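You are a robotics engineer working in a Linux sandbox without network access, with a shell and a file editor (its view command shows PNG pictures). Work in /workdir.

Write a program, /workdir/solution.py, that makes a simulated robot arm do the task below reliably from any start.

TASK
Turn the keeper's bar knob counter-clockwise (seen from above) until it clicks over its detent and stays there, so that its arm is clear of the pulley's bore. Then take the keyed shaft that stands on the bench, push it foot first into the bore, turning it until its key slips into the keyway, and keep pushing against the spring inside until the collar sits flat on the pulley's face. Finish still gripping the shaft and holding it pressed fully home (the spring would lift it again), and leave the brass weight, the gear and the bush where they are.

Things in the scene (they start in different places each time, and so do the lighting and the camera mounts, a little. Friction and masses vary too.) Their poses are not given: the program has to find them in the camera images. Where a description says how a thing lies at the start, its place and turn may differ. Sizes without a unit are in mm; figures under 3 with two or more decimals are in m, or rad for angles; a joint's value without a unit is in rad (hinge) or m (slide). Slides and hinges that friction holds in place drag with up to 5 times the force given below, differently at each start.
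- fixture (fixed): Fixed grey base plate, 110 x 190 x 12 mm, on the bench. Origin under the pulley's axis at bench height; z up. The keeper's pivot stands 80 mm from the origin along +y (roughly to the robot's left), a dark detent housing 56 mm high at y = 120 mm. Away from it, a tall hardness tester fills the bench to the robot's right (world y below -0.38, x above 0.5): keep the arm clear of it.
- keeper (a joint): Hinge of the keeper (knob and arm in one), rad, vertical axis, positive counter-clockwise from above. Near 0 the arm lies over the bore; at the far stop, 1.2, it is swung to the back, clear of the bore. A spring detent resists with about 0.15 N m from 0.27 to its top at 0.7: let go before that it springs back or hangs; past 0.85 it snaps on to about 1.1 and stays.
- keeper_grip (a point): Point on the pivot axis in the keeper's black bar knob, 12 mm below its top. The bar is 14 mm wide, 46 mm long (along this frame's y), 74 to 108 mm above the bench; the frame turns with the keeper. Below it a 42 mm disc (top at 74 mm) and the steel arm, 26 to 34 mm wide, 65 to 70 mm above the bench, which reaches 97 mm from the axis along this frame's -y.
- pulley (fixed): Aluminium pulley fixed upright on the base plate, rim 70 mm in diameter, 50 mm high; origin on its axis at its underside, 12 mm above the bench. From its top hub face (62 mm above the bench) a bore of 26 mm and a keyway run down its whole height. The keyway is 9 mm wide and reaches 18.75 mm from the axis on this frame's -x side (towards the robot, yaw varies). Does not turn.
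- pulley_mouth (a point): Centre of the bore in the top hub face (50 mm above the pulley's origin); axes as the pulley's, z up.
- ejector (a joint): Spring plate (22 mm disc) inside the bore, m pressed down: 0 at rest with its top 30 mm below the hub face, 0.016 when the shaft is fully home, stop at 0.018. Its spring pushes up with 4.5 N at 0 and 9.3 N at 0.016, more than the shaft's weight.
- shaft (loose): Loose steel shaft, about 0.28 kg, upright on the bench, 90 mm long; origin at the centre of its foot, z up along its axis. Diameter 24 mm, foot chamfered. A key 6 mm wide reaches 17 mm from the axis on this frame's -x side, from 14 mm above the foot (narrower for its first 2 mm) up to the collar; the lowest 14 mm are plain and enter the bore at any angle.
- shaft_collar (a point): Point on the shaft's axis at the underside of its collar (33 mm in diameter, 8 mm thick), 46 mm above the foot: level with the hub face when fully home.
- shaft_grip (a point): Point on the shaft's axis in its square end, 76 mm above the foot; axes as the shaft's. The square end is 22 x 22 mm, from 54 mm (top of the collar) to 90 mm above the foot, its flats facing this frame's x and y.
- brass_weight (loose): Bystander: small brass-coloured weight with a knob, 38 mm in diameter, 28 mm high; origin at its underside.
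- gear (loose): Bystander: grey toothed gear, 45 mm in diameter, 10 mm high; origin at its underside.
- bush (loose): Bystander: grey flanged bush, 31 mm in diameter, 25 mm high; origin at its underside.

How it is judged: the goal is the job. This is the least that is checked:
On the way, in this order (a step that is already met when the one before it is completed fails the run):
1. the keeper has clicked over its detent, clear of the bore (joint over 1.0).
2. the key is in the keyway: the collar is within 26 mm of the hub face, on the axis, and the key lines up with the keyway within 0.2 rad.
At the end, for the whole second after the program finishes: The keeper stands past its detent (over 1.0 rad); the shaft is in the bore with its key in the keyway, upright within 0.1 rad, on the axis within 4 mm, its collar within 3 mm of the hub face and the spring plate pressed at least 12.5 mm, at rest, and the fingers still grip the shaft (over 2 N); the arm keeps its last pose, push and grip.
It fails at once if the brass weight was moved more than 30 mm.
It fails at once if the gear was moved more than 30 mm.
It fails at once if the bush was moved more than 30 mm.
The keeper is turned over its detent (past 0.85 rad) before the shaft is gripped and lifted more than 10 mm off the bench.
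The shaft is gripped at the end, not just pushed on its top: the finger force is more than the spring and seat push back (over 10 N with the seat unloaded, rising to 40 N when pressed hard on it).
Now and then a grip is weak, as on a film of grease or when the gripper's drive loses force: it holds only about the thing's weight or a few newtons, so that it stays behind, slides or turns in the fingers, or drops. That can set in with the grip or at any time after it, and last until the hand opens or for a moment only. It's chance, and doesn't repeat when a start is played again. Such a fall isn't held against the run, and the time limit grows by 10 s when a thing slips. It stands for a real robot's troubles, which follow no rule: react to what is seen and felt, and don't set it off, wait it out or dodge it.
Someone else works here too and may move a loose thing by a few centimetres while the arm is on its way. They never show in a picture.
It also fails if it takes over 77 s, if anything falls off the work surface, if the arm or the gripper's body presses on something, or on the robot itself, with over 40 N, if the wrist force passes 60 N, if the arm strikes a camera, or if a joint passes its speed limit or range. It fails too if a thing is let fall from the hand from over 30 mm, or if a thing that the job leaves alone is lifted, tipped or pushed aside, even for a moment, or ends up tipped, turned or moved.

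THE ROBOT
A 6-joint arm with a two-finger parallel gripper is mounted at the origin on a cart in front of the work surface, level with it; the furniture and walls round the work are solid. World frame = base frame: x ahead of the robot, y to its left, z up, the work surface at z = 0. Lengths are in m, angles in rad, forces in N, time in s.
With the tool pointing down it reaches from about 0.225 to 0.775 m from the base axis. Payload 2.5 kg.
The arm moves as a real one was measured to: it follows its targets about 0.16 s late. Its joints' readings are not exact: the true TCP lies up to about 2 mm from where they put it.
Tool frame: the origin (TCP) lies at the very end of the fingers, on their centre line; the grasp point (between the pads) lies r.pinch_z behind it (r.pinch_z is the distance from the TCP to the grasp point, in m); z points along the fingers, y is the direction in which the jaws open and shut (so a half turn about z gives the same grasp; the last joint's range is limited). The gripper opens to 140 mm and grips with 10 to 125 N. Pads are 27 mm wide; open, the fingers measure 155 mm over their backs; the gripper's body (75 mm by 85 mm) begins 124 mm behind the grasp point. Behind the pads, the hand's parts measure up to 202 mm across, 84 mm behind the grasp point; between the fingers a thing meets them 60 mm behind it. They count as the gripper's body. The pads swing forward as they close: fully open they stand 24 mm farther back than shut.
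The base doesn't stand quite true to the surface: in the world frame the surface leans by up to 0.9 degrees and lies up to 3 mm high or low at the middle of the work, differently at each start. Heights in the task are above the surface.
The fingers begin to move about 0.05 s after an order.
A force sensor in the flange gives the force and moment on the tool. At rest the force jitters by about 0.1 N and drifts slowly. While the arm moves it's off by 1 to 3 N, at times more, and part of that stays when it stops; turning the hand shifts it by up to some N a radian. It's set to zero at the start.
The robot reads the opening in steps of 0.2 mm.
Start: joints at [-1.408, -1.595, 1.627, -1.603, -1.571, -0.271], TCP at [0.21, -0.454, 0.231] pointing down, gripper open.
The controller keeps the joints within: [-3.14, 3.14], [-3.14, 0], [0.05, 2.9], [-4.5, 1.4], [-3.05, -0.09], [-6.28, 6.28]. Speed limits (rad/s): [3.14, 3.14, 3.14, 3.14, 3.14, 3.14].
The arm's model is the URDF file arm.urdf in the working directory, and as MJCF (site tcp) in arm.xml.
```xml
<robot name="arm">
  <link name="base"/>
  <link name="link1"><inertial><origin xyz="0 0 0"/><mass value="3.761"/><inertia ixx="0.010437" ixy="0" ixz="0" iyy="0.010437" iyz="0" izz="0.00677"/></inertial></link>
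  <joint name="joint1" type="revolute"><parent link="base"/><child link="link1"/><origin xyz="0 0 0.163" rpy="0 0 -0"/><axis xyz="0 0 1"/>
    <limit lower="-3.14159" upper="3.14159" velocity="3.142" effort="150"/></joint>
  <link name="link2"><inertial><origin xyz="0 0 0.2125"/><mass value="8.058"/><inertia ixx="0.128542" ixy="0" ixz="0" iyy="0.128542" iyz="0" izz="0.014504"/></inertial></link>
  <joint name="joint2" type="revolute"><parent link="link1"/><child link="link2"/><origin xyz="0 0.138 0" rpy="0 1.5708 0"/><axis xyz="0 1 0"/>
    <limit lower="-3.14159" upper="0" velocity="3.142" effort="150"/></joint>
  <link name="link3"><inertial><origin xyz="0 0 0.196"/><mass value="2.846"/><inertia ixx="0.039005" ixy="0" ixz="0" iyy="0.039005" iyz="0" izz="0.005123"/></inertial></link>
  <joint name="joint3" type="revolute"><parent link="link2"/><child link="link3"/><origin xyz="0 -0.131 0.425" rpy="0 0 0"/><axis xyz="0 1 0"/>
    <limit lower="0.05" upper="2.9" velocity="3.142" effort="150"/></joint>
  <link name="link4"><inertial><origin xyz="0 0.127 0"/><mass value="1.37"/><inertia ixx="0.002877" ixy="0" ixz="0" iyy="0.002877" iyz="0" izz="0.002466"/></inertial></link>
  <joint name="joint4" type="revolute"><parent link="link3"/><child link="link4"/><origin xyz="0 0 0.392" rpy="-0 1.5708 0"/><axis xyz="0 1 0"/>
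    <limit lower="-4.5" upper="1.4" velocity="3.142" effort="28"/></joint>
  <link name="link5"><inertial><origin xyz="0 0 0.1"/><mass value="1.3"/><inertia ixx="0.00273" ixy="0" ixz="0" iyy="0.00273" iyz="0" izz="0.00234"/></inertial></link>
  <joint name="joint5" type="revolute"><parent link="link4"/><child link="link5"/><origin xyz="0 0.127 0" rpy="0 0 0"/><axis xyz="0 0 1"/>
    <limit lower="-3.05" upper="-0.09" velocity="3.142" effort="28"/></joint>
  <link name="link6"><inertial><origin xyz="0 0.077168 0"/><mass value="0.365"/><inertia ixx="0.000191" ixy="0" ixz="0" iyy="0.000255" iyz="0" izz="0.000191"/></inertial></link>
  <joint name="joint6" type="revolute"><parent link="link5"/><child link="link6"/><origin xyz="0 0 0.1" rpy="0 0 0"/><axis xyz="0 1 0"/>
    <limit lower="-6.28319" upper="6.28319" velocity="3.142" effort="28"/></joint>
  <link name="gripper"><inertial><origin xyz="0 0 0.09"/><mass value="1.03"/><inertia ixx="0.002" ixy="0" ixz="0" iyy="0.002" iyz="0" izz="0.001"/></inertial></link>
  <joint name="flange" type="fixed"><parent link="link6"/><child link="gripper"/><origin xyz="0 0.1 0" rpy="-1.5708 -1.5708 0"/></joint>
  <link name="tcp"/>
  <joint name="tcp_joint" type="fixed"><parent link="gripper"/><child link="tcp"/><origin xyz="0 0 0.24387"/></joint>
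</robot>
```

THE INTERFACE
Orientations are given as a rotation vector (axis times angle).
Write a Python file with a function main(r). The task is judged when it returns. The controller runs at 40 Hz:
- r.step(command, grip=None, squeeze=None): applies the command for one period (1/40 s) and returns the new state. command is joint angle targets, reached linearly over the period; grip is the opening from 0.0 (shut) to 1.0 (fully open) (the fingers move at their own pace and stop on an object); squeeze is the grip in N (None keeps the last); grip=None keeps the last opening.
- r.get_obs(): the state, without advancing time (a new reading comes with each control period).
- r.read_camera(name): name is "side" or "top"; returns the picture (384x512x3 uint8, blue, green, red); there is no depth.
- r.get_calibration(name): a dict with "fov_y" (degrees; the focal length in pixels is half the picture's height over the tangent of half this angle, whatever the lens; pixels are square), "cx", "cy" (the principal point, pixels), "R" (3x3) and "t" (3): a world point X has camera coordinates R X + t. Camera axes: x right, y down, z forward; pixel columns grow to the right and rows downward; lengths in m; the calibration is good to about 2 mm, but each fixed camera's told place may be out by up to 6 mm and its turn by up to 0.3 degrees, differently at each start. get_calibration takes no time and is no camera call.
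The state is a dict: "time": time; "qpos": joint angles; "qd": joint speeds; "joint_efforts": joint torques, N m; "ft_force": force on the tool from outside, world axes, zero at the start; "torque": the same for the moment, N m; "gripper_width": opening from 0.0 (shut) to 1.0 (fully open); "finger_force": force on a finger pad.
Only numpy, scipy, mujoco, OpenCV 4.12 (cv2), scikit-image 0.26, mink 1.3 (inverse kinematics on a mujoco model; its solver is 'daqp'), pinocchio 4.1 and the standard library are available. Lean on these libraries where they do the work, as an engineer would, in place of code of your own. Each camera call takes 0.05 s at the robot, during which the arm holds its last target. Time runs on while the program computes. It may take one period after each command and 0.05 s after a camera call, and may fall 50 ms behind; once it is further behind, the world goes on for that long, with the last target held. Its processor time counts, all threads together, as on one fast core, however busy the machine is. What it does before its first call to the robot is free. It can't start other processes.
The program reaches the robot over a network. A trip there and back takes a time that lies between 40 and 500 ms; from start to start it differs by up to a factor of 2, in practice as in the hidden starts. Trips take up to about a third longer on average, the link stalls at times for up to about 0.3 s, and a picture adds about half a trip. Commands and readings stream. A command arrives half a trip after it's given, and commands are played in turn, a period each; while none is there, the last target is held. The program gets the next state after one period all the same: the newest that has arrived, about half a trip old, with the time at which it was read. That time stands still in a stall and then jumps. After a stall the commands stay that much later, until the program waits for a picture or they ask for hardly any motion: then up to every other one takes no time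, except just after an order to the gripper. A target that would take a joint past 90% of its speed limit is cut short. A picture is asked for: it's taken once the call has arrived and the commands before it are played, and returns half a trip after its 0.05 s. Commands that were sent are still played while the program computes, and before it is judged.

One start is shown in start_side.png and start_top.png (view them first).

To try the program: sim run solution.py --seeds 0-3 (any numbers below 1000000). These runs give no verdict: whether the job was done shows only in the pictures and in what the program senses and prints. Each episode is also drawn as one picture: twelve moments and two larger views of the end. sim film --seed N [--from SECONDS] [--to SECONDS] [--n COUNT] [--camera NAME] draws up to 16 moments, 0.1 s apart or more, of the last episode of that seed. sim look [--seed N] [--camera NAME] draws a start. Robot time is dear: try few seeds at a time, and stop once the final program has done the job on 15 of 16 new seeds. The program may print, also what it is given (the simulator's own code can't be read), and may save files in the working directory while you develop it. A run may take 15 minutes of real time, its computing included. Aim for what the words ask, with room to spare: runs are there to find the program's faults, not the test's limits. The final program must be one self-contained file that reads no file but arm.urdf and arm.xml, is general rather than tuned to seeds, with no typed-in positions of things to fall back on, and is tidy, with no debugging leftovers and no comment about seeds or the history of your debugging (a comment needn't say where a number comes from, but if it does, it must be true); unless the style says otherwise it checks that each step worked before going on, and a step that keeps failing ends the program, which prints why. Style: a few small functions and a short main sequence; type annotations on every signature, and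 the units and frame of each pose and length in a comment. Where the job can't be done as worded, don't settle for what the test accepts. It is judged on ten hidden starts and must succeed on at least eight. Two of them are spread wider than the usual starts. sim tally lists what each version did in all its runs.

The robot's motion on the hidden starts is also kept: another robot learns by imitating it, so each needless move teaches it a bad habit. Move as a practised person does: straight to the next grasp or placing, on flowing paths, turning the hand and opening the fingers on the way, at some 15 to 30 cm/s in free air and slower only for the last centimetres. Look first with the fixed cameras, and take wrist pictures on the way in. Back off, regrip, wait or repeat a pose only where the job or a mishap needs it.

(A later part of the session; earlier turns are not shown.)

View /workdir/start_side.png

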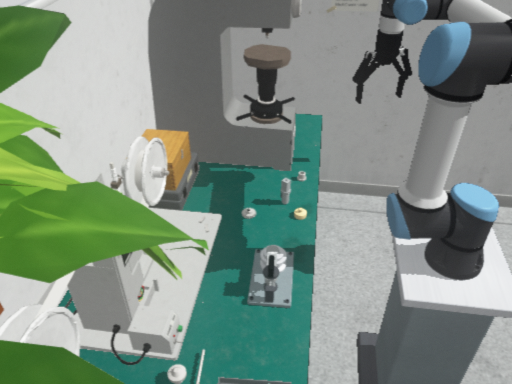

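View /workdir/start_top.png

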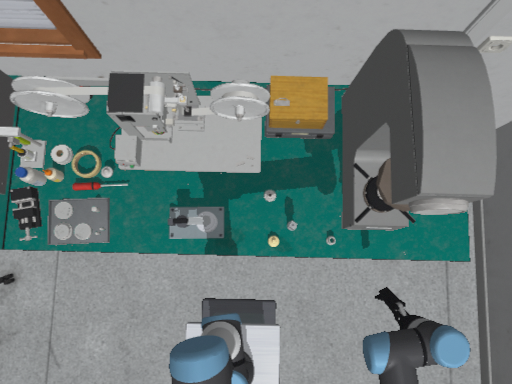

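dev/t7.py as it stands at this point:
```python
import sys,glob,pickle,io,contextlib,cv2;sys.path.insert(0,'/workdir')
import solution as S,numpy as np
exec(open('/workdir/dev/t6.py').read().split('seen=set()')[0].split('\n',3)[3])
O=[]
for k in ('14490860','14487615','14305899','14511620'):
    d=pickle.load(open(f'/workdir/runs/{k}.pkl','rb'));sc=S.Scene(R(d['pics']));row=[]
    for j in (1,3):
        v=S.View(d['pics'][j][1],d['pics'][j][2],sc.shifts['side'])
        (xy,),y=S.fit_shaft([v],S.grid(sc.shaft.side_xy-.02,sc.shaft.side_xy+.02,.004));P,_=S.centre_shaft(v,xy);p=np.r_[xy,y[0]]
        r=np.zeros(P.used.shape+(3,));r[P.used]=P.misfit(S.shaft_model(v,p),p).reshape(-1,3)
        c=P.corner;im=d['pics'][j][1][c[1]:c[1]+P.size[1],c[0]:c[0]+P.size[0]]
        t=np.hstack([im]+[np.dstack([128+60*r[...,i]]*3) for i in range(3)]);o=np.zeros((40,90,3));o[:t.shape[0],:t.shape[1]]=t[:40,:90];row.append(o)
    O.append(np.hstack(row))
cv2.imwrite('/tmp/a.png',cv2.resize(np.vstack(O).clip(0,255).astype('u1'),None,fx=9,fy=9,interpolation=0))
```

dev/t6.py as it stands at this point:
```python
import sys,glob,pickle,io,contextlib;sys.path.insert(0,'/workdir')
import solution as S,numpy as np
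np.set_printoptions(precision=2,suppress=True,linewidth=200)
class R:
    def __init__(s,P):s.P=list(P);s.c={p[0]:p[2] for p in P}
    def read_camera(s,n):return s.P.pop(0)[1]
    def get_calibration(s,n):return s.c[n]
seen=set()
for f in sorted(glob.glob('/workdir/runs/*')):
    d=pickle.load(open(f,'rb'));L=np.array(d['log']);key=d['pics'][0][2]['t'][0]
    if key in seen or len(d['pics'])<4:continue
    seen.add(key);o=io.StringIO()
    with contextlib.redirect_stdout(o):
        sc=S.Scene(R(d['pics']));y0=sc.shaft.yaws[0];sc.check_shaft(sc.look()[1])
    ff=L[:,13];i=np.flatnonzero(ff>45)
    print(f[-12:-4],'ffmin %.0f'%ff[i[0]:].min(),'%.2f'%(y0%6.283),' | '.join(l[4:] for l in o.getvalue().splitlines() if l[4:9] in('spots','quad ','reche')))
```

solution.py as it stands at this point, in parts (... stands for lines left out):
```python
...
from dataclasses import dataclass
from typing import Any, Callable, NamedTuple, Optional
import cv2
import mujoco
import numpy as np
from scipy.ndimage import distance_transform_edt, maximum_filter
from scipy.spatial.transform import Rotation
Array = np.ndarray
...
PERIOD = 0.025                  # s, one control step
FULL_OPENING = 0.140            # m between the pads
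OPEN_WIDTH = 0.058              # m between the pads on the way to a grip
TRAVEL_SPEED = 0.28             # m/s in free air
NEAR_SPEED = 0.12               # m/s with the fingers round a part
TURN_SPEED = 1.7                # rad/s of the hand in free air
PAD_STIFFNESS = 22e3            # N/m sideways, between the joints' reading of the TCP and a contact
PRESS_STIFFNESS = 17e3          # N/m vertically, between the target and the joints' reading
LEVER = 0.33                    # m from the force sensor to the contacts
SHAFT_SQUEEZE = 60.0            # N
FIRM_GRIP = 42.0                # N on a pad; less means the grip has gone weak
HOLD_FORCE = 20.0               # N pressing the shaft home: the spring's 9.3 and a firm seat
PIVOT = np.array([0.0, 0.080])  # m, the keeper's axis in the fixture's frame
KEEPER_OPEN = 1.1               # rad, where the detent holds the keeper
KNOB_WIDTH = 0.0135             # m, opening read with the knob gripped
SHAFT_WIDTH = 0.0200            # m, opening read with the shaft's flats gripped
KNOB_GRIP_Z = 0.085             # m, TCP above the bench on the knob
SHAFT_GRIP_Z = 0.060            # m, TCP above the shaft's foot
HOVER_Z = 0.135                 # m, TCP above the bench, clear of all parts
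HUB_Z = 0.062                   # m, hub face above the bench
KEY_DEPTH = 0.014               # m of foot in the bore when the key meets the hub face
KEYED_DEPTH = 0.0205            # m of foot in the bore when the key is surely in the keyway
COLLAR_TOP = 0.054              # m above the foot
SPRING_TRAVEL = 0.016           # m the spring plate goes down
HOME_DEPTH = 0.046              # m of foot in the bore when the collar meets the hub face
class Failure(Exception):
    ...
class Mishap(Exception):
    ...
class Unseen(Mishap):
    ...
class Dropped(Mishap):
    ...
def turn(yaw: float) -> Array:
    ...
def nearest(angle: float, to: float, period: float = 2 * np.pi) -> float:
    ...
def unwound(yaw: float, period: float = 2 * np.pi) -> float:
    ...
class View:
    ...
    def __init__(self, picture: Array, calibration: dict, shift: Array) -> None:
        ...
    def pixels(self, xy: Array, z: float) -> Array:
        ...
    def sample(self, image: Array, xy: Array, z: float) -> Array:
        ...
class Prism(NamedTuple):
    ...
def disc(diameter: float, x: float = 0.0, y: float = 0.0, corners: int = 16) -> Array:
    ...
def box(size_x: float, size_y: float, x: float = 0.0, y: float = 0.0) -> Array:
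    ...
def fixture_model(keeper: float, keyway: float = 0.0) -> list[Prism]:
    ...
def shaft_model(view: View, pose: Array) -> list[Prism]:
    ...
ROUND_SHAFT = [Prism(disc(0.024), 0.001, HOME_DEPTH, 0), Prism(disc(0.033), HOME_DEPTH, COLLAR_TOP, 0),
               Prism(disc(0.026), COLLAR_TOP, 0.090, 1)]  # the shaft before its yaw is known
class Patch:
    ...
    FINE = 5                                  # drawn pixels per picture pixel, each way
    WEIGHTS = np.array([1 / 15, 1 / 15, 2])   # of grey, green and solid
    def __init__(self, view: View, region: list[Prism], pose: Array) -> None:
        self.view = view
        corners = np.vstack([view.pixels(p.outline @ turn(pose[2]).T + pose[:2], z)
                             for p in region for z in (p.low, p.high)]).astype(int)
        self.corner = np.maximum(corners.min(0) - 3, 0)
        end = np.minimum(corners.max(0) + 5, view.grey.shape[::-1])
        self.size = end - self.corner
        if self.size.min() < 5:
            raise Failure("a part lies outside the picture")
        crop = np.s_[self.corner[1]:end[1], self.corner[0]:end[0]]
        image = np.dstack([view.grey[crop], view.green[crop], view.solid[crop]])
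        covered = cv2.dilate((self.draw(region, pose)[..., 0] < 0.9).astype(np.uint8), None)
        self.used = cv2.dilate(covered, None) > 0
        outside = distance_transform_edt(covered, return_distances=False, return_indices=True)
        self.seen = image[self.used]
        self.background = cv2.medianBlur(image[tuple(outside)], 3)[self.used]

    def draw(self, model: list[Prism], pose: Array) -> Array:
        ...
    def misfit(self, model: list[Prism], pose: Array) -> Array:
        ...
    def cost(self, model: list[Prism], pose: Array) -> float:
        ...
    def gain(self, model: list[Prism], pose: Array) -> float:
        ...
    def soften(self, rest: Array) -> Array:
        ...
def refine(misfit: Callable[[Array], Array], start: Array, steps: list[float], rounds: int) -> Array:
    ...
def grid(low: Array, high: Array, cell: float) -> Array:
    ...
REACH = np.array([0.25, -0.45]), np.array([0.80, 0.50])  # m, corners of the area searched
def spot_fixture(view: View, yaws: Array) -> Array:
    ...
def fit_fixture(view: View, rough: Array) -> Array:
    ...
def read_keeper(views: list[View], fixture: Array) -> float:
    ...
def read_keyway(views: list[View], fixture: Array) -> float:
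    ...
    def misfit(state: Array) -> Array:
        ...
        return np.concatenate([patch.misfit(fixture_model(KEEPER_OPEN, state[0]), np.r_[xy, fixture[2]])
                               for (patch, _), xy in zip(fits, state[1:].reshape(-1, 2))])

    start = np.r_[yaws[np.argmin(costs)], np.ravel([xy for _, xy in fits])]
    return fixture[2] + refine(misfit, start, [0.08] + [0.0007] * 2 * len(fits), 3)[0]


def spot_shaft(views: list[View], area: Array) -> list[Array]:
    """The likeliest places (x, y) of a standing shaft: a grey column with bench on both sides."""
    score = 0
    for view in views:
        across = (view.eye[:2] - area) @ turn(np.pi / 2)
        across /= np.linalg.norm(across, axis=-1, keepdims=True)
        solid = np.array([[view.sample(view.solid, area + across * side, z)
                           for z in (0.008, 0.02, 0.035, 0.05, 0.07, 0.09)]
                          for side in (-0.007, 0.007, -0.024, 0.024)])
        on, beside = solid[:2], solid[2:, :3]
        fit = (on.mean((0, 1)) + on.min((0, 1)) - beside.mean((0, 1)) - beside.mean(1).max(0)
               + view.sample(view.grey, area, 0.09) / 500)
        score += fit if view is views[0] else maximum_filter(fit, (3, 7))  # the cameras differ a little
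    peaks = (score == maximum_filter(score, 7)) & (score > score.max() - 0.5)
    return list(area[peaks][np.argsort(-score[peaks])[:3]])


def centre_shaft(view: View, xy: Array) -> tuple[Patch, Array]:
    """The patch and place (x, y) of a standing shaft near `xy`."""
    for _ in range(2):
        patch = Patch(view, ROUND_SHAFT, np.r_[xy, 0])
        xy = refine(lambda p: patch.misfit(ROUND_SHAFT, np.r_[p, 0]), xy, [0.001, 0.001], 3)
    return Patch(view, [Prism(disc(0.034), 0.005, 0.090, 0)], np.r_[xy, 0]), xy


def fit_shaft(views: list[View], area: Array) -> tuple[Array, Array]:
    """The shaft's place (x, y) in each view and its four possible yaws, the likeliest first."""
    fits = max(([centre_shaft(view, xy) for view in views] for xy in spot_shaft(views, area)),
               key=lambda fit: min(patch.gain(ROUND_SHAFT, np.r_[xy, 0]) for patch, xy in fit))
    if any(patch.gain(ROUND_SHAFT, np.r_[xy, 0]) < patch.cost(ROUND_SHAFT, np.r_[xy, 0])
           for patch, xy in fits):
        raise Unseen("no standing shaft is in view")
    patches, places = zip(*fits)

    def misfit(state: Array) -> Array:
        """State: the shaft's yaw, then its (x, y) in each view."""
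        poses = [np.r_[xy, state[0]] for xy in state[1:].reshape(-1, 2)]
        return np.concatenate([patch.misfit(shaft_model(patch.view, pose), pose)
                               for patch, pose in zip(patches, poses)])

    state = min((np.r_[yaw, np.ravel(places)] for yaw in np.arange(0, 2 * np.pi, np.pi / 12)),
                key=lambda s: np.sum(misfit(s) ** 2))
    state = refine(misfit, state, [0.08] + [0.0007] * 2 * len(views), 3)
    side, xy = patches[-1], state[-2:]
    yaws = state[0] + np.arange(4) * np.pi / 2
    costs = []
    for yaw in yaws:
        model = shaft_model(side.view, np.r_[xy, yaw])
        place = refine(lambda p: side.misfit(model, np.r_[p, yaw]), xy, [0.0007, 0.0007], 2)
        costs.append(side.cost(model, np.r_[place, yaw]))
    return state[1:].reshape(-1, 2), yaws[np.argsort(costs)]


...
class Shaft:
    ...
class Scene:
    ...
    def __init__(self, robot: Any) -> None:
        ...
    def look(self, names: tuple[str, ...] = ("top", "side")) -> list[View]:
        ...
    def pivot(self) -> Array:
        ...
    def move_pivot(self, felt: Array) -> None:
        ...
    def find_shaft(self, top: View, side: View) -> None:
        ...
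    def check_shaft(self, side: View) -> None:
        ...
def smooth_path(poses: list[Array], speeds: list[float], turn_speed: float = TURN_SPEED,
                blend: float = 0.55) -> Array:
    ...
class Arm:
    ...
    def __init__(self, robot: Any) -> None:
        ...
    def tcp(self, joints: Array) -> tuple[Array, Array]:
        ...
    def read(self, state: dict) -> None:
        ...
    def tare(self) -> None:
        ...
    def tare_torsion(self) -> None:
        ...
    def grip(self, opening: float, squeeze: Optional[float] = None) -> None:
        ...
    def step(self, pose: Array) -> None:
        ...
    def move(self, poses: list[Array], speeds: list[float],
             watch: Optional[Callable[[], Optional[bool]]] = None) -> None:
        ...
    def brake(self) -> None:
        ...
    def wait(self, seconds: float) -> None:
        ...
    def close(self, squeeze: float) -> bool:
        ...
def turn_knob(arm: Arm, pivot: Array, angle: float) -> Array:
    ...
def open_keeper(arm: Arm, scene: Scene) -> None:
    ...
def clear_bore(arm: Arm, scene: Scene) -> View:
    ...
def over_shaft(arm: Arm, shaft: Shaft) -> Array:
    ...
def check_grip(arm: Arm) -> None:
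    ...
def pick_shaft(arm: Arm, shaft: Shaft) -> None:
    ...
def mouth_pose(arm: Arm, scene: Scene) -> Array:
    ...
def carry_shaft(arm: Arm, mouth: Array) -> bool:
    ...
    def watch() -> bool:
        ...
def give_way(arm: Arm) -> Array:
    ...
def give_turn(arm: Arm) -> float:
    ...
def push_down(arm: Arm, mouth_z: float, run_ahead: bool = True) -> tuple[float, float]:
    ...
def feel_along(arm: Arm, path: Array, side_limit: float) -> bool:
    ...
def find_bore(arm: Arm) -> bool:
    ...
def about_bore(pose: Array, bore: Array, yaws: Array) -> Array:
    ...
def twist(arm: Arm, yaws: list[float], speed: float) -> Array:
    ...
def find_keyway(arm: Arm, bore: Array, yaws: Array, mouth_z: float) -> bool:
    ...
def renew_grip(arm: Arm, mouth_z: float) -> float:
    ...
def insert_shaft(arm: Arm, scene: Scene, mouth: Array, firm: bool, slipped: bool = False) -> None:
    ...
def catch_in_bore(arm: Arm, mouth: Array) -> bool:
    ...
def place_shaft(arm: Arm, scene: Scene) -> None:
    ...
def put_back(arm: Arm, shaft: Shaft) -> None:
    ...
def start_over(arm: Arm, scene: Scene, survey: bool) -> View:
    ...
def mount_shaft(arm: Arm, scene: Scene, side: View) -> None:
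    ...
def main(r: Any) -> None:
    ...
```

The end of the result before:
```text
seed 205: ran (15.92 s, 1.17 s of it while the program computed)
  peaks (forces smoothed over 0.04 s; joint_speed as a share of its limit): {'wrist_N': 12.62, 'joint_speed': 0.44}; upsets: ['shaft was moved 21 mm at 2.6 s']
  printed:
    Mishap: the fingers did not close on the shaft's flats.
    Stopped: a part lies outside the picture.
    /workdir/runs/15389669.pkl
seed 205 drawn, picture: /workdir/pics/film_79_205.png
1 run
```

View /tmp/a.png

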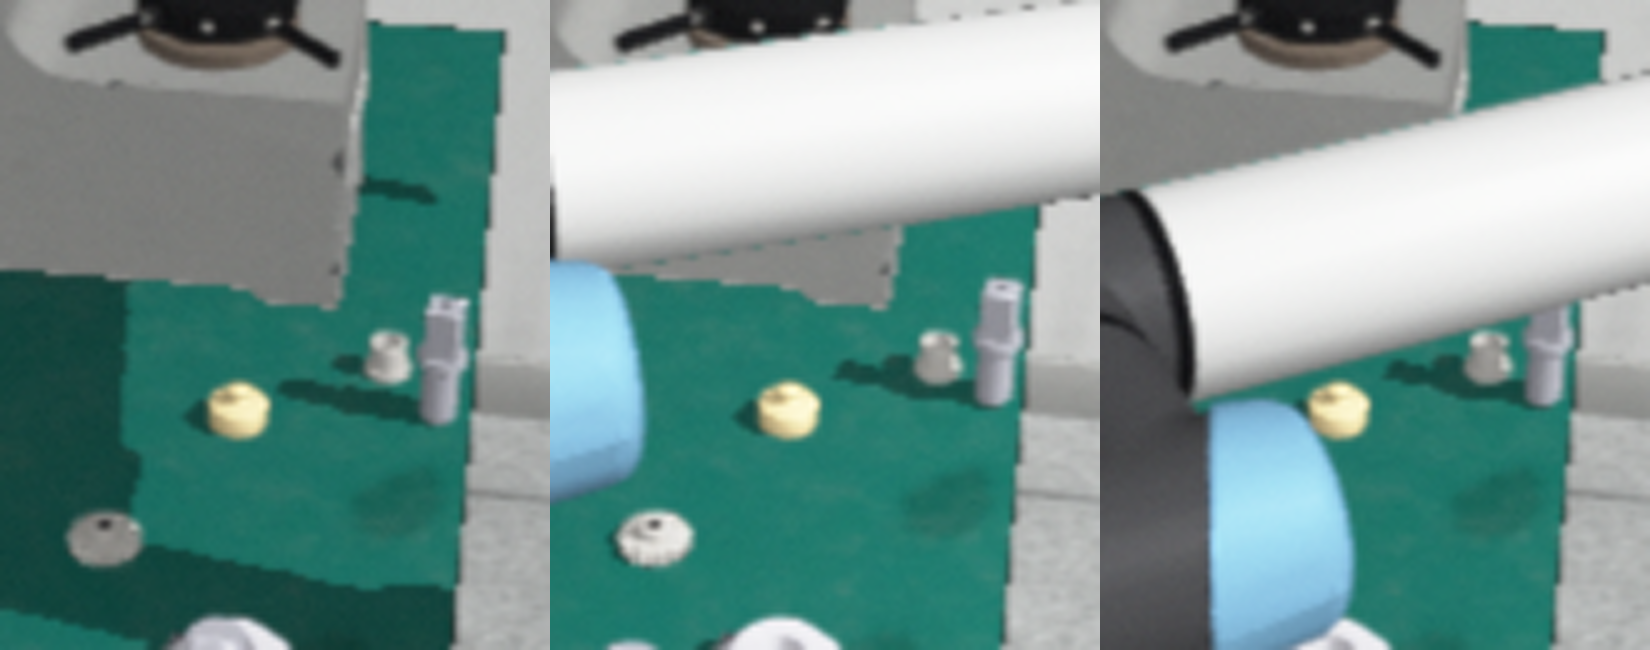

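```bash
cd /workdir; export OMP_NUM_THREADS=1 OPENBLAS_NUM_THREADS=1; python - <<'E'
s=open('solution.py').read()
a=s.index("def spot_shaft");b=s.index("def centre_shaft")
s=s[:a]+'''def spot_shaft(views: list[View], area: Array) -> list[Array]:
    """The likeliest places (x, y) of a standing shaft: a slim grey column with room on both sides."""
    score = 0
    for view in views:
        across = (view.eye[:2] - area) @ turn(np.pi / 2)
        across /= np.linalg.norm(across, axis=-1, keepdims=True)
        slim = cv2.morphologyEx(view.solid, cv2.MORPH_TOPHAT, np.ones((31, 31)))  # no floor or machine
        lower, upper, beside = (
            [view.sample(image, area + across * side, z) for z in heights for side in (-reach, reach)]
            for image, reach, heights in ((slim, 0.007, (0.008, 0.020, 0.035)),
                                          (view.solid, 0.007, (0.050, 0.070, 0.090)),
                                          (slim, 0.024, (0.008, 0.020, 0.035))))
        fit = (np.mean(lower + upper, 0) + np.min(lower + upper, 0) - np.mean(beside, 0)
               + view.sample(view.grey, area, 0.090) / 500)
        score += fit if view is views[0] else maximum_filter(fit, (3, 7))  # the cameras differ a little
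    peaks = (score == maximum_filter(score, 7)) & (score > score.max() - 1)
    return list(area[peaks][np.argsort(-score[peaks])[:4]])


'''+s[b:]
open('solution.py','w').write(s)
E
cat > dev/t10.py <<'E'
import sys,glob,pickle;sys.path.insert(0,'/workdir')
import solution as S,numpy as np
exec(open('/workdir/dev/t6.py').read().split('seen=set()')[0].split('\n',3)[3])
sets=[];seen=set()
for f in sorted(glob.glob('/workdir/runs/*'))[::-1]:
    P=pickle.load(open(f,'rb'))['pics']
    if P[0][2]['t'][0] not in seen:seen.add(P[0][2]['t'][0]);sets.append(P)
for f in glob.glob('/workdir/data/*'):
    d=pickle.load(open(f,'rb'));sets.append([(n,d[n][0],d[n+'_cal']) for n in('top','side')])
src=open('/workdir/solution.py').read();a=src.index('def spot_shaft');b=src.index('def centre_shaft')
exec(src[a:b].replace('score.max() - 1','-9').replace('    return list','    global SC;SC=np.sort(score[peaks])[::-1][:4]\n    return list'),S.__dict__)
_f=S.fit_shaft
def fit(views,area):
    c=S.spot_shaft(views,area);sc=S.SC;o=[]
    for xy,s in zip(c,sc):
        try:F=[S.centre_shaft(v,xy) for v in views]
        except S.Failure:o.append('out');continue
        g=[P.gain(S.ROUND_SHAFT,np.r_[x,0])/P.cost(S.ROUND_SHAFT,np.r_[x,0]) for P,x in F]
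        o.append('%.2f,%.2f s%.1f r%s'%(*F[0][1],s,'/'.join('%.1f'%x for x in g)))
    print('  '*(len(views)==1)*2+' | '.join(o));S.spot_shaft,k=(lambda v,a:c[:1]),S.spot_shaft
    try:return _f(views,area)
    finally:S.spot_shaft=k
S.fit_shaft=fit
for P in sets:
    sc=S.Scene(R(P))
    if len(P)>3:sc.check_shaft(sc.look()[1])
E
python dev/t10.py
```

```text
0.40,-0.25 s4.5 r2.4/1.1 | 0.47,0.10 s3.6 r3.0/0.7 | 0.47,0.11 s3.6 r2.0/1.0 | 0.65,0.45 s3.5 r1.9/1.3
    0.40,-0.27 s2.2 r1.1 | 0.33,-0.31 s0.9 r-0.1 | 0.33,-0.32 s0.9 r3.7 | 0.34,-0.25 s0.9 r0.6
0.41,-0.15 s4.9 r6.5/3.8 | 0.66,0.46 s4.0 r1.2/1.5 | 0.43,0.01 s3.8 r1.6/0.8 | 0.45,0.10 s3.7 r1.6/1.7
    0.41,-0.14 s2.4 r3.7 | 0.34,-0.15 s0.9 r1.6 | 0.33,-0.07 s0.9 r0.4 | 0.37,-0.15 s0.9 r2.4
0.53,-0.17 s4.8 r5.0/8.3 | 0.51,-0.00 s3.8 r0.6/0.5 | 0.52,0.02 s3.8 r2.4/0.7 | 0.52,0.06 s3.6 r1.4/1.2
    0.53,-0.17 s2.4 r8.1 | 0.54,-0.25 s0.8 r0.3 | 0.54,-0.23 s0.7 r0.9 | 0.45,-0.23 s0.7 r0.7
0.46,-0.31 s4.5 r4.7/2.6 | 0.65,0.44 s3.6 r2.0/0.8 | 0.49,-0.19 s3.1 r4.2/0.6 | 0.68,0.39 s2.9 r1.8/1.0
    0.44,-0.30 s2.3 r4.3 | 0.49,-0.40 s1.3 r2.6 | 0.49,-0.33 s0.8 r1.0 | 0.52,-0.33 s0.7 r-0.0
0.50,-0.15 s4.8 r4.4/5.1 | 0.46,0.07 s3.7 r2.7/1.0 | 0.47,0.10 s3.7 r2.2/0.6 | 0.48,0.14 s3.6 r1.7/0.5
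    0.50,-0.15 s2.3 r5.0 | 0.55,-0.18 s0.8 r0.7 | 0.51,-0.22 s0.7 r0.7 | 0.44,-0.23 s0.7 r0.7
0.50,-0.25 s4.7 r3.8/4.6 | 0.51,0.09 s3.7 r2.3/0.8 | 0.53,0.14 s3.7 r1.8/2.1 | 0.65,0.45 s3.3 r1.7/0.8
    0.53,-0.24 s2.1 r2.5 | 0.53,-0.28 s2.1 r2.1 | 0.53,-0.23 s2.1 r4.2 | 0.54,-0.31 s1.6 r1.5
0.42,-0.17 s4.8 r6.2/4.0 | 0.65,0.45 s3.4 r1.7/0.6 | 0.65,0.46 s3.2 r1.2/0.5 | 0.50,-0.22 s2.9 r5.2/0.5
    0.42,-0.17 s2.4 r2.9 | 0.43,-0.21 s1.2 r1.0 | 0.35,-0.16 s0.9 r1.0 | 0.36,-0.13 s0.9 r4.5
0.43,-0.15 s4.9 r5.1/3.9 | 0.65,0.44 s3.7 r1.8/0.6 | 0.66,0.45 s3.1 r1.0/0.4 | 0.53,-0.25 s3.0 r4.9/0.4
    0.45,-0.16 s2.3 r4.0 | 0.45,-0.22 s0.9 r0.8 | 0.37,-0.14 s0.9 r4.5 | 0.37,-0.16 s0.9 r3.9
0.55,-0.09 s4.8 r4.7/5.5 | 0.65,0.45 s3.9 r2.0/0.8 | 0.57,-0.26 s3.3 r4.7/0.4 | 0.47,-0.31 s3.2 r1.5/0.8
    0.55,-0.10 s2.2 r6.0 | 0.56,-0.15 s1.9 r1.1 | 0.56,-0.12 s1.5 r2.9 | 0.56,-0.17 s1.4 r1.1
0.47,-0.20 s4.7 r4.6/6.4 | 0.52,0.14 s3.7 r2.2/1.1 | 0.65,0.45 s3.7 r2.0/0.9 | 0.53,0.21 s3.6 r1.7/2.2
    0.47,-0.20 s2.2 r5.6 | 0.48,-0.26 s1.0 r0.6 | 0.48,-0.25 s1.0 r0.7 | 0.55,-0.18 s0.9 r0.8
0.46,-0.21 s4.8 r4.7/5.4 | 0.65,0.44 s3.6 r1.6/0.7 | 0.53,0.10 s3.6 r1.7/0.5 | 0.56,-0.28 s3.5 r4.7/0.4
    0.46,-0.22 s2.4 r5.4 | 0.47,-0.27 s0.8 r1.1 | 0.42,-0.21 s0.7 r0.5 | 0.54,-0.19 s0.7 r-0.2
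0.48,-0.09 s4.8 r6.2/7.2 | 0.65,0.45 s3.7 r1.9/0.6 | 0.53,-0.28 s3.4 r5.4/0.4 | 0.51,0.12 s3.0 r2.4/1.5
    0.46,-0.12 s2.4 r5.0 | 0.46,-0.16 s2.0 r1.1 | 0.46,-0.14 s2.0 r1.5 | 0.52,-0.17 s0.6 r0.0
0.54,-0.10 s4.8 r4.5/6.6 | 0.46,0.11 s3.9 r1.1/1.5 | 0.47,0.13 s3.9 r1.9/1.6 | 0.65,0.45 s3.5 r1.9/0.6
    0.54,-0.11 s2.3 r7.5 | 0.55,-0.17 s1.4 r0.7 | 0.61,-0.04 s0.8 r0.3 | 0.60,-0.04 s0.8 r0.2
0.44,-0.31 s4.9 r3.9/5.2 | 0.65,0.44 s3.7 r1.7/0.5 | 0.66,0.45 s3.2 r1.3/0.6 | 0.41,-0.14 s3.1 r1.4/0.6
    0.45,-0.30 s2.3 r3.4 | 0.49,-0.28 s1.0 r0.9 | 0.49,-0.28 s1.0 r0.9 | 0.37,-0.39 s0.9 r4.6
0.58,-0.16 s4.8 r4.3/6.1 | 0.65,0.45 s3.3 r1.6/0.6 | 0.43,0.49 s3.2 r0.7/0.7 | 0.66,0.46 s3.1 r1.0/0.7
    0.58,-0.16 s2.4 r6.1 | 0.65,-0.10 s0.5 r0.6 | 0.64,-0.10 s0.3 r0.4 | 0.63,-0.25 s0.1 r-0.2
0.50,-0.20 s4.7 r4.5/5.1 | 0.66,0.45 s3.6 r1.8/0.8 | 0.44,-0.15 s3.3 r4.4/0.4 | 0.53,0.07 s2.9 r1.9/1.9
    0.49,-0.22 s2.4 r3.3 | 0.49,-0.26 s1.8 r1.3 | 0.49,-0.24 s1.6 r1.5 | 0.44,-0.15 s0.8 r0.5
0.46,-0.23 s4.7 r2.9/3.5 | 0.43,0.02 s3.8 r2.0/1.4 | 0.44,0.04 s3.8 r1.8/1.4 | 0.45,0.10 s3.7 r1.5/2.2
    0.46,-0.22 s2.1 r3.1 | 0.53,-0.15 s0.9 r0.6 | 0.52,-0.31 s0.7 r0.2 | 0.54,-0.22 s0.6 r0.5
0.53,-0.30 s4.8 r2.5/5.7 | 0.54,0.08 s3.8 r1.7/1.3 | 0.55,0.15 s3.6 r1.1/2.2 | 0.65,0.44 s3.6 r1.6/0.7
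    0.53,-0.30 s2.4 r6.2 | 0.54,-0.33 s1.9 r0.8 | 0.49,-0.37 s1.5 r3.3 | 0.57,-0.39 s1.1 r3.4
0.50,-0.06 s4.8 r3.8/6.3 | 0.65,0.44 s3.6 r1.7/0.7 | 0.43,0.18 s3.3 r1.5/1.4 | 0.66,0.46 s3.0 r1.2/0.1
    0.50,-0.06 s2.2 r9.3 | 0.55,-0.13 s0.8 r0.6 | 0.42,-0.03 s0.0 r-0.6 | 0.57,0.03 s0.0 r-0.8
0.57,-0.14 s4.8 r3.9/7.5 | 0.65,0.44 s3.5 r1.8/0.8 | 0.66,0.45 s3.2 r1.2/0.3 | 0.43,0.49 s3.2 r1.0/0.9
    0.56,-0.12 s2.2 r18.6 | 0.63,-0.07 s0.8 r0.3 | 0.57,-0.18 s0.7 r1.1 | 0.64,-0.09 s0.5 r0.9
0.48,-0.15 s4.8 r5.6/5.1 | 0.55,0.17 s3.8 r1.7/1.7 | 0.54,0.13 s3.8 r1.7/0.5 | 0.66,0.45 s3.7 r1.6/0.9
    0.50,-0.15 s2.4 r4.9 | 0.50,-0.21 s0.7 r0.9 | 0.49,-0.07 s0.7 r0.0 | 0.44,-0.11 s0.7 r-0.1
0.42,-0.18 s4.7 r5.1/6.4 | 0.65,0.45 s3.6 r1.8/0.6 | 0.57,-0.27 s3.4 r5.4/0.5 | 0.47,-0.31 s3.1 r1.4/1.0
    0.42,-0.19 s2.3 r6.4 | 0.34,-0.11 s0.9 r0.2 | 0.37,-0.12 s0.9 r4.4 | 0.37,-0.15 s0.9 r4.3
0.61,-0.30 s4.7 r3.8/5.0 | 0.52,0.08 s3.8 r2.7/0.9 | 0.53,0.10 s3.8 r1.8/0.5 | 0.53,0.12 s3.7 r2.4/1.6
    0.61,-0.30 s2.4 r5.5 | 0.65,-0.38 s0.8 r1.4 | 0.60,-0.38 s0.8 r2.0 | 0.53,-0.37 s0.8 r5.4
0.51,-0.30 s4.9 r2.6/4.8 | 0.65,0.45 s3.6 r1.9/0.7 | 0.42,-0.16 s3.1 r1.3/0.4 | 0.43,0.12 s3.0 r1.7/1.3
0.46,-0.14 s4.7 r4.4/3.9 | 0.50,0.18 s3.7 r1.7/1.2 | 0.49,0.16 s3.7 r2.3/1.3 | 0.65,0.45 s3.6 r1.8/0.7
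0.49,-0.24 s4.8 r4.4/8.1 | 0.66,0.45 s3.6 r1.9/0.7 | 0.55,-0.26 s3.2 r5.8/0.5 | 0.69,0.39 s2.9 r1.3/0.6
0.50,-0.20 s4.8 r4.3/5.7 | 0.50,0.12 s3.8 r2.1/1.0 | 0.50,0.15 s3.8 r1.2/0.7 | 0.49,-0.31 s3.7 r1.8/1.6
0.61,-0.29 s4.8 r4.0/4.8 | 0.65,0.44 s3.6 r1.8/0.7 | 0.46,-0.14 s3.1 r2.7/0.6 | 0.66,0.45 s3.0 r1.2/0.6
0.44,-0.09 s4.9 r4.9/6.5 | 0.65,0.45 s3.5 r1.9/0.6 | 0.54,-0.28 s3.5 r5.0/0.6 | 0.66,0.46 s3.2 r1.1/0.7
0.49,-0.27 s4.6 r5.4/4.8 | 0.65,0.44 s3.6 r1.6/0.6 | 0.65,0.46 s3.1 r1.1/0.7 | 0.46,-0.15 s3.0 r4.3/0.9
0.44,-0.29 s4.6 r4.0/7.4 | 0.66,0.44 s3.5 r2.2/1.0 | 0.43,-0.15 s3.1 r1.4/0.8 | 0.43,-0.16 s3.0 r2.7/0.5
0.50,-0.25 s4.8 r5.5/5.5 | 0.65,0.45 s3.5 r1.9/1.2 | 0.43,-0.14 s2.9 r4.0/0.9 | 0.48,0.11 s2.8 r2.1/1.2
0.56,-0.12 s4.9 r4.3/5.3 | 0.65,0.44 s3.7 r1.7/0.7 | 0.53,-0.26 s3.2 r5.1/0.6 | 0.45,0.11 s2.8 r1.4/1.5
0.42,-0.13 s4.8 r5.4/4.5 | 0.66,0.45 s3.7 r1.8/0.5 | 0.66,0.46 s3.5 r1.1/1.8 | 0.54,-0.23 s3.0 r5.3/0.4
0.44,-0.21 s4.7 r4.0/4.8 | 0.65,0.45 s3.5 r2.0/0.8 | 0.51,-0.24 s3.1 r4.6/0.7 | 0.48,0.24 s2.8 r1.3/1.0
0.48,-0.06 s4.8 r6.2/6.5 | 0.66,0.45 s3.6 r1.7/0.6 | 0.66,0.46 s3.1 r1.3/0.4 | 0.46,0.14 s3.1 r1.6/1.2
0.53,-0.20 s4.8 r4.2/1.7 | 0.50,0.02 s3.8 r1.5/1.6 | 0.50,0.08 s3.8 r0.9/2.2 | 0.53,-0.30 s3.5 r5.6/0.4
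0.64,-0.17 s4.8 r3.5/6.7 | 0.65,0.46 s3.6 r1.3/0.9 | 0.64,0.44 s3.5 r1.9/0.6 | 0.43,-0.15 s3.1 r1.7/0.4
0.46,-0.16 s4.8 r4.0/5.0 | 0.65,0.46 s3.7 r1.6/0.7 | 0.66,0.47 s3.3 r1.0/0.1 | 0.54,-0.22 s3.0 r5.4/0.3
0.46,-0.11 s4.7 r7.6/7.1 | 0.65,0.45 s3.6 r1.7/0.0 | 0.45,0.06 s3.6 r1.3/1.3 | 0.46,0.10 s3.5 r1.5/1.1
0.45,-0.30 s4.8 r3.3/5.3 | 0.51,0.03 s3.8 r1.7/0.8 | 0.53,0.10 s3.7 r1.5/1.7 | 0.48,-0.13 s3.5 r4.8/0.6
0.49,-0.27 s4.8 r3.5/4.7 | 0.65,0.44 s3.4 r1.8/0.6 | 0.66,0.45 s3.2 r1.1/0.4 | 0.45,-0.19 s3.0 r2.9/0.6
0.63,-0.18 s4.6 r5.0/5.4 | 0.65,0.45 s3.4 r1.9/0.7 | 0.42,-0.17 s3.2 r1.3/0.8 | 0.66,0.46 s3.0 r1.4/0.5
0.54,-0.20 s4.7 r4.5/3.6 | 0.53,0.14 s3.8 r2.3/0.9 | 0.54,0.17 s3.7 r2.2/1.8 | 0.54,0.19 s3.7 r1.6/2.8
0.55,-0.27 s4.9 r3.2/4.8 | 0.65,0.44 s3.6 r1.9/0.6 | 0.44,-0.13 s3.1 r1.2/0.5 | 0.65,0.45 s3.0 r1.3/0.4
0.57,-0.27 s4.7 r5.6/5.1 | 0.65,0.44 s3.2 r1.7/1.0 | 0.44,-0.19 s3.2 r3.6/0.7 | 0.66,0.46 s3.1 r1.3/0.2
0.51,-0.28 s4.7 r3.9/4.8 | 0.56,0.08 s3.9 r1.4/2.1 | 0.65,0.45 s3.7 r1.8/0.7 | 0.57,-0.27 s3.3 r5.0/0.4
0.47,-0.26 s4.7 r3.7/6.2 | 0.65,0.44 s3.6 r1.8/0.6 | 0.66,0.46 s3.4 r0.8/1.5 | 0.48,-0.18 s3.2 r4.6/0.5
0.56,-0.12 s4.9 r3.5/4.8 | 0.65,0.45 s3.4 r1.8/0.7 | 0.66,0.46 s3.0 r1.1/0.2 | 0.68,0.21 s2.8 r2.8/2.5
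0.64,-0.19 s4.8 r3.9/5.8 | 0.65,0.44 s3.7 r1.6/0.7 | 0.46,-0.17 s3.0 r4.6/0.6 | 0.43,0.48 s2.8 r0.8/1.4
0.52,-0.30 s4.8 r2.8/4.8 | 0.65,0.44 s3.6 r1.8/0.6 | 0.51,-0.20 s3.2 r4.8/0.4 | 0.65,0.45 s3.0 r1.1/0.1
0.53,-0.26 s4.6 r4.7/5.3 | 0.65,0.44 s3.6 r2.1/0.9 | 0.47,-0.16 s3.0 r4.4/0.6 | 0.68,0.39 s2.8 r1.3/0.8
0.48,-0.13 s4.8 r5.3/5.4 | 0.54,0.15 s3.7 r2.3/1.7 | 0.53,0.13 s3.7 r1.7/0.4 | 0.65,0.46 s3.5 r1.1/0.3
```

```bash
cd /workdir; export OMP_NUM_THREADS=1 OPENBLAS_NUM_THREADS=1; cp solution.py dev/old.py; python - <<'E'
s=open('solution.py').read()
def rep(a,b):
    global s
    assert s.count(a)==1,a
    s=s.replace(a,b)
rep('''    peaks = (score == maximum_filter(score, 7)) & (score > score.max() - 1)
''','''    if score.max() < (4.15 if len(views) > 1 else 1.7):
        raise Unseen("no standing shaft is in view")
    peaks = (score == maximum_filter(score, 7)) & (score > score.max() - 0.3)
''')
rep('''    if any(patch.gain(ROUND_SHAFT, np.r_[xy, 0]) < patch.cost(ROUND_SHAFT, np.r_[xy, 0])
           for patch, xy in fits):
        raise Unseen("no standing shaft is in view")
''','')
rep('''        covered = cv2.dilate((self.draw(region, pose)[..., 0] < 0.9).astype(np.uint8), None)
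        self.used = cv2.dilate(covered, None) > 0
        outside = distance_transform_edt(covered, return_distances=False, return_indices=True)
''','''        core = (self.draw(region, pose)[..., 0] < 0.9).astype(np.uint8)
        covered = core | (cv2.dilate(core, None) & (image[..., 2] > 0.05))
        self.used = cv2.dilate(core, None, iterations=2) > 0
        outside = distance_transform_edt(covered, return_distances=False, return_indices=True)
''')
open('solution.py','w').write(s)
t=open('dev/t10.py').read().split("src=open")[0]+'''
import old
old.spot_shaft=S.spot_shaft
old_src=open('/workdir/dev/old.py').read()
exec(old_src[old_src.index('def fit_shaft'):old_src.index('@dataclass')].replace('raise Unseen("no standing shaft is in view")','pass'),old.__dict__)
for P in sets:
    A,B=old.Scene(R(P)),S.Scene(R(P));x=''
    if len(P)>3:
        h=B.shaft;v=B.look()[1];(p,),y=S.fit_shaft([v],S.grid(h.side_xy-.08,h.side_xy+.08,.004));x=((p-h.side_xy)*1e3,round(S.nearest(y[0]-h.yaws[0],0),2))
    else:h=B.shaft
    print(h.xy,(B.fixture-A.fixture)*1e3,(h.xy-A.shaft.xy)*1e3,(h.side_xy-A.shaft.side_xy)*1e3,round(S.nearest(h.yaws[0]-A.shaft.yaws[0],0),2),x)
'''
open('dev/t11.py','w').write(t)
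E
cd dev; python t11.py | sed 's/np.float64//; s/array//'
```

```text
[ 0.40571953 -0.2499914 ] [-0.05917316  0.03937235 -1.01415266] [-0.24372828 -0.10920305] [-0.89925987  0.28464747] -1.6 (([ -3.51483847, -20.5507253 ]), (-1.18))
[ 0.40782087 -0.14459485] [-0.10791912  0.00926749 -1.55129946] [-0.0533776   0.05177654] [-0.04140566 -0.25938428] -0.02 (([-0.00738055,  0.04025395]), (0.03))
[ 0.53123921 -0.17241744] [ 0.12138406 -0.09152932  1.91582448] [0.00400707 0.05403853] [-0.00379624 -0.0298953 ] -0.0 (([ 0.00792558, -0.11769378]), (0.0))
[ 0.45934088 -0.30946307] [-0.17331848 -0.13447809 -2.23205602] [0.03455588 0.0107994 ] [ 0.0252262  -0.02534478] 0.01 (([-22.11961158,  16.53418734]), (-0.05))
[ 0.50048306 -0.15232385] [ 0.05261432 -0.01865875  0.82519069] [-0.11637947  0.00305789] [-0.08554926 -0.058306  ] 0.0 (([ 0.20340592, -1.89002377]), (0.06))
[ 0.49708479 -0.24619184] [-0.01825593 -0.002805    0.13073374] [ 0.09749309 -0.08737823] [ 0.07617476 -0.03482701] 0.01 (([30.97002466, 14.69312464]), (0.05))
[ 0.42316335 -0.16988189] [-0.02020768  0.06875543 -0.06317775] [0.02036626 0.02792948] [ 0.11936525 -0.11466022] -0.0 (([ 0.27130708, -1.06997838]), (0.04))
[ 0.43239175 -0.15475415] [-0.02254845  0.00835527  0.17222179] [ 0.0461392 -0.0217566] [-0.0047384  -0.00971337] -0.0 (([19.75574638, -5.914509  ]), (0.06))
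[ 0.55165058 -0.09456586] [-0.02531985 -0.04844207 -0.0753426 ] [-0.03500934  0.17736158] [ 0.10781265 -0.30830127] -0.0 (([ 0.38242958, -1.53573994]), (0.06))
[ 0.47182604 -0.19565116] [-0.07599782  0.00475106 -0.24473546] [ 0.00916647 -0.02080123] [ 0.03870626 -0.15401891] -0.02 (([ 0.05461435, -1.99663375]), (0.01))
[ 0.46023075 -0.2104166 ] [ 0.01436236  0.09024399 -0.81070826] [-0.09925343  0.05332465] [-0.13058494  0.09628356] 0.01 (([0.01743351, 0.06952844]), (-0.0))
[ 0.4793241  -0.08706239] [-0.00405167  0.00623965 -0.09496908] [-0.04332633  0.00795234] [-0.05700044 -0.0676199 ] -0.01 (([-17.35448165, -27.80201539]), (0.03))
[ 0.53670111 -0.10342201] [-0.00231872 -0.03248989  0.02105298] [0.04540679 0.00475715] [ 0.03901864 -0.10471219] -0.0 (([ 0.19637794, -1.81473812]), (-0.04))
[ 0.43882766 -0.30616731] [-0.06160816 -0.00745417 -0.8469714 ] [-0.06697705  0.03674003] [ 0.00610027 -0.22064243] 0.0 (([ 8.99555283, 12.77806968]), (0.07))
[ 0.5783518  -0.16052917] [-0.03617661 -0.01664215  0.03424276] [-0.04789872  0.16653706] [ 0.05255907 -0.11041635] 0.0 (([ 0.10040344, -1.86856054]), (-0.05))
[ 0.50458662 -0.20515608] [0.06987145 0.03045765 0.40498655] [ 0.00512208 -0.07916413] [ 0.08860624 -0.07620778] 0.02 (([-18.75633973, -10.47667566]), (-0.02))
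[ 0.4627116  -0.22688195] [-0.05886311  0.03077866 -0.18534983] [ 0.1224066  -0.15556204] [ 0.03885737 -0.24142791] -0.0 (([-0.05838416, -0.37685162]), (0.04))
[ 0.53163484 -0.30252952] [ 0.00474365  0.01470833 -0.02318762] [-0.02465895  0.03405974] [ 0.05612976 -0.23259704] -0.01 (([0.04090603, 0.32014159]), (-0.02))
[ 0.49674287 -0.05551447] [ 0.00749942 -0.08054915  0.10991054] [-0.03018559  0.0355647 ] [-0.07888815 -0.09502904] -0.0 (([-0.26137596, -0.18761994]), (1.39))
[ 0.57154504 -0.14068998] [-0.00310565 -0.00045686  0.29316127] [0.03904878 0.00142784] [ 0.03990784 -0.22540108] 0.01 (([-12.44964994,  20.70243939]), (-0.07))
[ 0.48202955 -0.1498478 ] [-0.07438499  0.06078216  0.39121326] [-0.0712886   0.09147119] [0.03771332 0.06528746] 0.02 (([16.26856752, -8.85106996]), (2.99))
[ 0.4217502  -0.18222483] [0.0610442  0.09473725 0.72278538] [0.09192408 0.06186088] [-0.07845465 -0.24718385] 0.02 (([-0.03084375,  0.1312255 ]), (-0.02))
[ 0.60927832 -0.3040952 ] [ 0.01773361 -0.00140515  0.65390789] [ 0.0505911 -0.0100502] [ 0.02830124 -0.13395546] -0.02 (([0.05930067, 0.06394929]), (-0.01))
[ 0.50557905 -0.30076029] [ 0.25605919 -0.19960761  5.96309175] [0.00731898 0.15025145] [ 0.24706005 -0.23179041] -0.01 
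[ 0.4639939 -0.1363875] [-0.03611862  0.06760981 -0.04315376] [0.08802796 0.08253072] [-0.06271984  0.07446302] -0.01 
[ 0.49403456 -0.23592698] [ 0.00676238 -0.00793617  0.39231084] [0.03607648 0.13818761] [-0.04467833 -0.13056172] -0.01 
[ 0.50072209 -0.2011219 ] [ 0.01130419 -0.0170179  -0.01898481] [0.02236565 0.06874709] [-0.08747268 -0.09457297] -0.01 
[ 0.6083661  -0.28853305] [ 0.00376939  0.04441985 -0.53520082] [ 0.00297066 -0.04835846] [-0.00828057 -0.04040859] -0.01 
[ 0.43652565 -0.08599483] [0.01762485 0.01836022 0.02836213] [ 0.01915118 -0.10546446] [0.04505932 0.11713597] -0.01 
[ 0.48602777 -0.27169648] [-0.04509757  0.04400153 -0.11338229] [-0.10497174 -0.10426147] [0.05609721 0.08959882] 0.01 
[ 0.44281968 -0.29381446] [-0.03873474  0.03797985 -0.72682888] [0.01484779 0.09483503] [-0.00663023 -0.18724634] 0.03 
[ 0.49560575 -0.25530653] [-0.02726852 -0.08232312  0.16715405] [0.03428609 0.10058425] [ 0.01000944 -0.28067114] -0.01 
[ 0.56438129 -0.12122133] [0.00782912 0.00574809 0.19007944] [0.01958533 0.00857405] [ 0.04812859 -0.08854331] -0.01 
[ 0.42065172 -0.12766482] [-0.10240114  0.03642322 -0.54972705] [ 0.10118302 -0.02807459] [ 0.05490517 -0.11500129] -0.02 
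[ 0.43796208 -0.20958125] [-0.06885579  0.0302442  -0.13477152] [-0.06668812 -0.03377288] [-0.08237693 -0.14812648] -0.0 
[ 0.48243227 -0.06300729] [-0.0873993  -0.06712154 -1.27820684] [0.01842105 0.24123789] [-0.04112865 -0.10651895] 0.01 
[ 0.52585932 -0.1977329 ] [-0.0191847   0.0669131   0.10007394] [-0.08449649  0.05751986] [ 0.23900082 -1.30180437] 0.03 
[ 0.64285338 -0.17437783] [-0.01537861  0.00514837  0.74591848] [0.15177539 0.11742494] [ 0.02329801 -0.2094084 ] -0.01 
[ 0.45591215 -0.15630307] [0.04089434 0.00332595 0.93730504] [-0.17009643 -0.0826058 ] [-0.03205361 -0.12183566] 0.03 
[ 0.45791331 -0.11303316] [0.03345317 0.08972159 0.86738193] [-0.06474248  0.11089339] [-0.18520639 -0.06008262] 0.0 
[ 0.44843051 -0.30351906] [-0.0495634   0.05697051 -0.90226136] [0.02489803 0.09029192] [ 0.0723999  -0.08167048] -0.01 
[ 0.48714982 -0.26854921] [-0.05064871  0.03837873 -0.03551732] [ 0.00948056 -0.04658103] [-0.05153408  0.01933241] -0.03 
[ 0.63377341 -0.17931207] [-0.0049023   0.02335622 -0.13783718] [-0.01705449  0.22484139] [-0.06494123 -0.14473479] 0.0 
[ 0.53826025 -0.20045945] [-0.01256229  0.00791999  0.26824557] [ 0.15152345 -0.0194702 ] [0.0702945  0.19598612] -0.03 
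[ 0.55372205 -0.27233405] [-0.01146404  0.03892722  0.05132551] [ 0.01985097 -0.03860634] [0.05426684 0.07968411] -0.02 
[ 0.56724943 -0.27465178] [-0.15432082  0.02424561 -0.71805345] [0.02168778 0.04527502] [-0.05242972 -0.18343244] -0.0 
[ 0.51532572 -0.28521717] [-0.02336199 -0.01840235  0.01161363] [-0.02321203  0.06016082] [ 0.03165317 -0.43469508] -0.0 
[ 0.47213992 -0.26167924] [-0.01782762 -0.00885567  0.29132154] [-0.05116537 -0.0776136 ] [-0.03726666 -0.16617088] -0.02 
[ 0.5608864 -0.1165276] [-0.01776719  0.03224743  0.30785724] [-0.06947115 -0.04638133] [-0.04456222 -0.0295268 ] -0.02 
[ 0.63908826 -0.18563131] [-0.00974208  0.0893931   0.45824776] [0.0291623  0.11585033] [ 0.06978094 -0.29249821] 0.02 
[ 0.51679572 -0.30221018] [-0.00955629  0.00158957  0.30456975] [-0.0324895   0.06593807] [-0.0188336  -0.22422941] 0.01 
[ 0.52633941 -0.26042527] [0.01272004 0.07162076 0.12793111] [-0.1235     0.1597901] [-0.06128897 -0.31022508] 0.01 
[ 0.48287083 -0.13353232] [-0.07736334  0.11007926 -0.27218095] [0.0329569  0.11519128] [ 0.03366415 -0.18662832] -0.01
```

```bash
cd /workdir; sim run solution.py --seeds 205-205 | grep -v "printed\|drawn"; sim run solution.py --seeds 300-307 | grep -v "printed\|drawn"
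```

```text
seed 205: ran (55.37 s, 1.33 s of it while the program computed)
  peaks (forces smoothed over 0.04 s; joint_speed as a share of its limit): {'wrist_N': 20.64, 'joint_speed': 0.42}; upsets: ['shaft was moved 21 mm at 2.6 s']
    The grip is not firm on the flats: gripping again.
    The grip is not firm on the flats: gripping again.
    The grip is not firm on the flats: gripping again.
    Mishap: the fingers did not close on the shaft's flats.
    The grip is not firm on the flats: gripping again.
    The grip is not firm on the flats: gripping again.
    The grip is not firm on the flats: gripping again.
    Mishap: the fingers did not close on the shaft's flats.
    The grip is not firm on the flats: gripping again.
    The grip is not firm on the flats: gripping again.
    The grip is not firm on the flats: gripping again.
    Mishap: the fingers did not close on the shaft's flats.
    The grip is not firm on the flats: gripping again.
    The grip went weak on the way: going in slowly.
    The shaft stops 12 mm deep: feeling for the way in.
    The shaft is home: 45.2 mm deep, the last 16.1 mm under load, pressed with 21 N, gripped with 68 N.
1 run
seed 300: ran (20.09 s, 1.09 s of it while the program computed)
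  peaks (forces smoothed over 0.04 s; joint_speed as a share of its limit): {'wrist_N': 21.08, 'joint_speed': 0.29}; upsets: ['shaft was moved 15 mm at 2.5 s']
    The shaft is home: 44.9 mm deep, the last 16.6 mm under load, pressed with 21 N, gripped with 61 N.
seed 301: ran (20.69 s, 1.21 s of it while the program computed)
  peaks (forces smoothed over 0.04 s; joint_speed as a share of its limit): {'wrist_N': 22.05, 'joint_speed': 0.4}; upsets: ['shaft was moved 23 mm at 3.0 s']
    The shaft is home: 45.2 mm deep, the last 16.3 mm under load, pressed with 19 N, gripped with 63 N.
seed 302: ran (19.8 s, 1.15 s of it while the program computed)
  peaks (forces smoothed over 0.04 s; joint_speed as a share of its limit): {'wrist_N': 25.2, 'joint_speed': 0.63}; upsets: ['shaft was moved 35 mm at 2.7 s']
    The shaft is home: 45.9 mm deep, the last 16.9 mm under load, pressed with 21 N, gripped with 62 N.
seed 303: ran (20.68 s, 1.19 s of it while the program computed)
  peaks (forces smoothed over 0.04 s; joint_speed as a share of its limit): {'wrist_N': 24.8, 'joint_speed': 0.29}
    The shaft is home: 46.4 mm deep, the last 16.1 mm under load, pressed with 24 N, gripped with 62 N.
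seed 304: ran (21.24 s, 1.01 s of it while the program computed)
  peaks (forces smoothed over 0.04 s; joint_speed as a share of its limit): {'wrist_N': 18.61, 'joint_speed': 0.44}
    The shaft is home: 43.5 mm deep, the last 15.6 mm under load, pressed with 20 N, gripped with 62 N.
seed 305: ran (23.11 s, 1.08 s of it while the program computed)
  peaks (forces smoothed over 0.04 s; joint_speed as a share of its limit): {'wrist_N': 16.54, 'joint_speed': 0.27}; upsets: ['shaft was moved 32 mm at 2.1 s']
    The shaft is home: 42.5 mm deep, the last 16.4 mm under load, pressed with 17 N, gripped with 62 N.
seed 306: ran (20.45 s, 1.12 s of it while the program computed)
  peaks (forces smoothed over 0.04 s; joint_speed as a share of its limit): {'wrist_N': 26.18, 'joint_speed': 0.4}; upsets: ['shaft was moved 31 mm at 2.7 s']
    The shaft is home: 44.8 mm deep, the last 15.8 mm under load, pressed with 22 N, gripped with 61 N.
seed 307: ran (22.25 s, 1.09 s of it while the program computed)
  peaks (forces smoothed over 0.04 s; joint_speed as a share of its limit): {'wrist_N': 25.14, 'joint_speed': 0.26}
    The shaft is home: 45.2 mm deep, the last 15.3 mm under load, pressed with 19 N, gripped with 62 N.
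8 run
```

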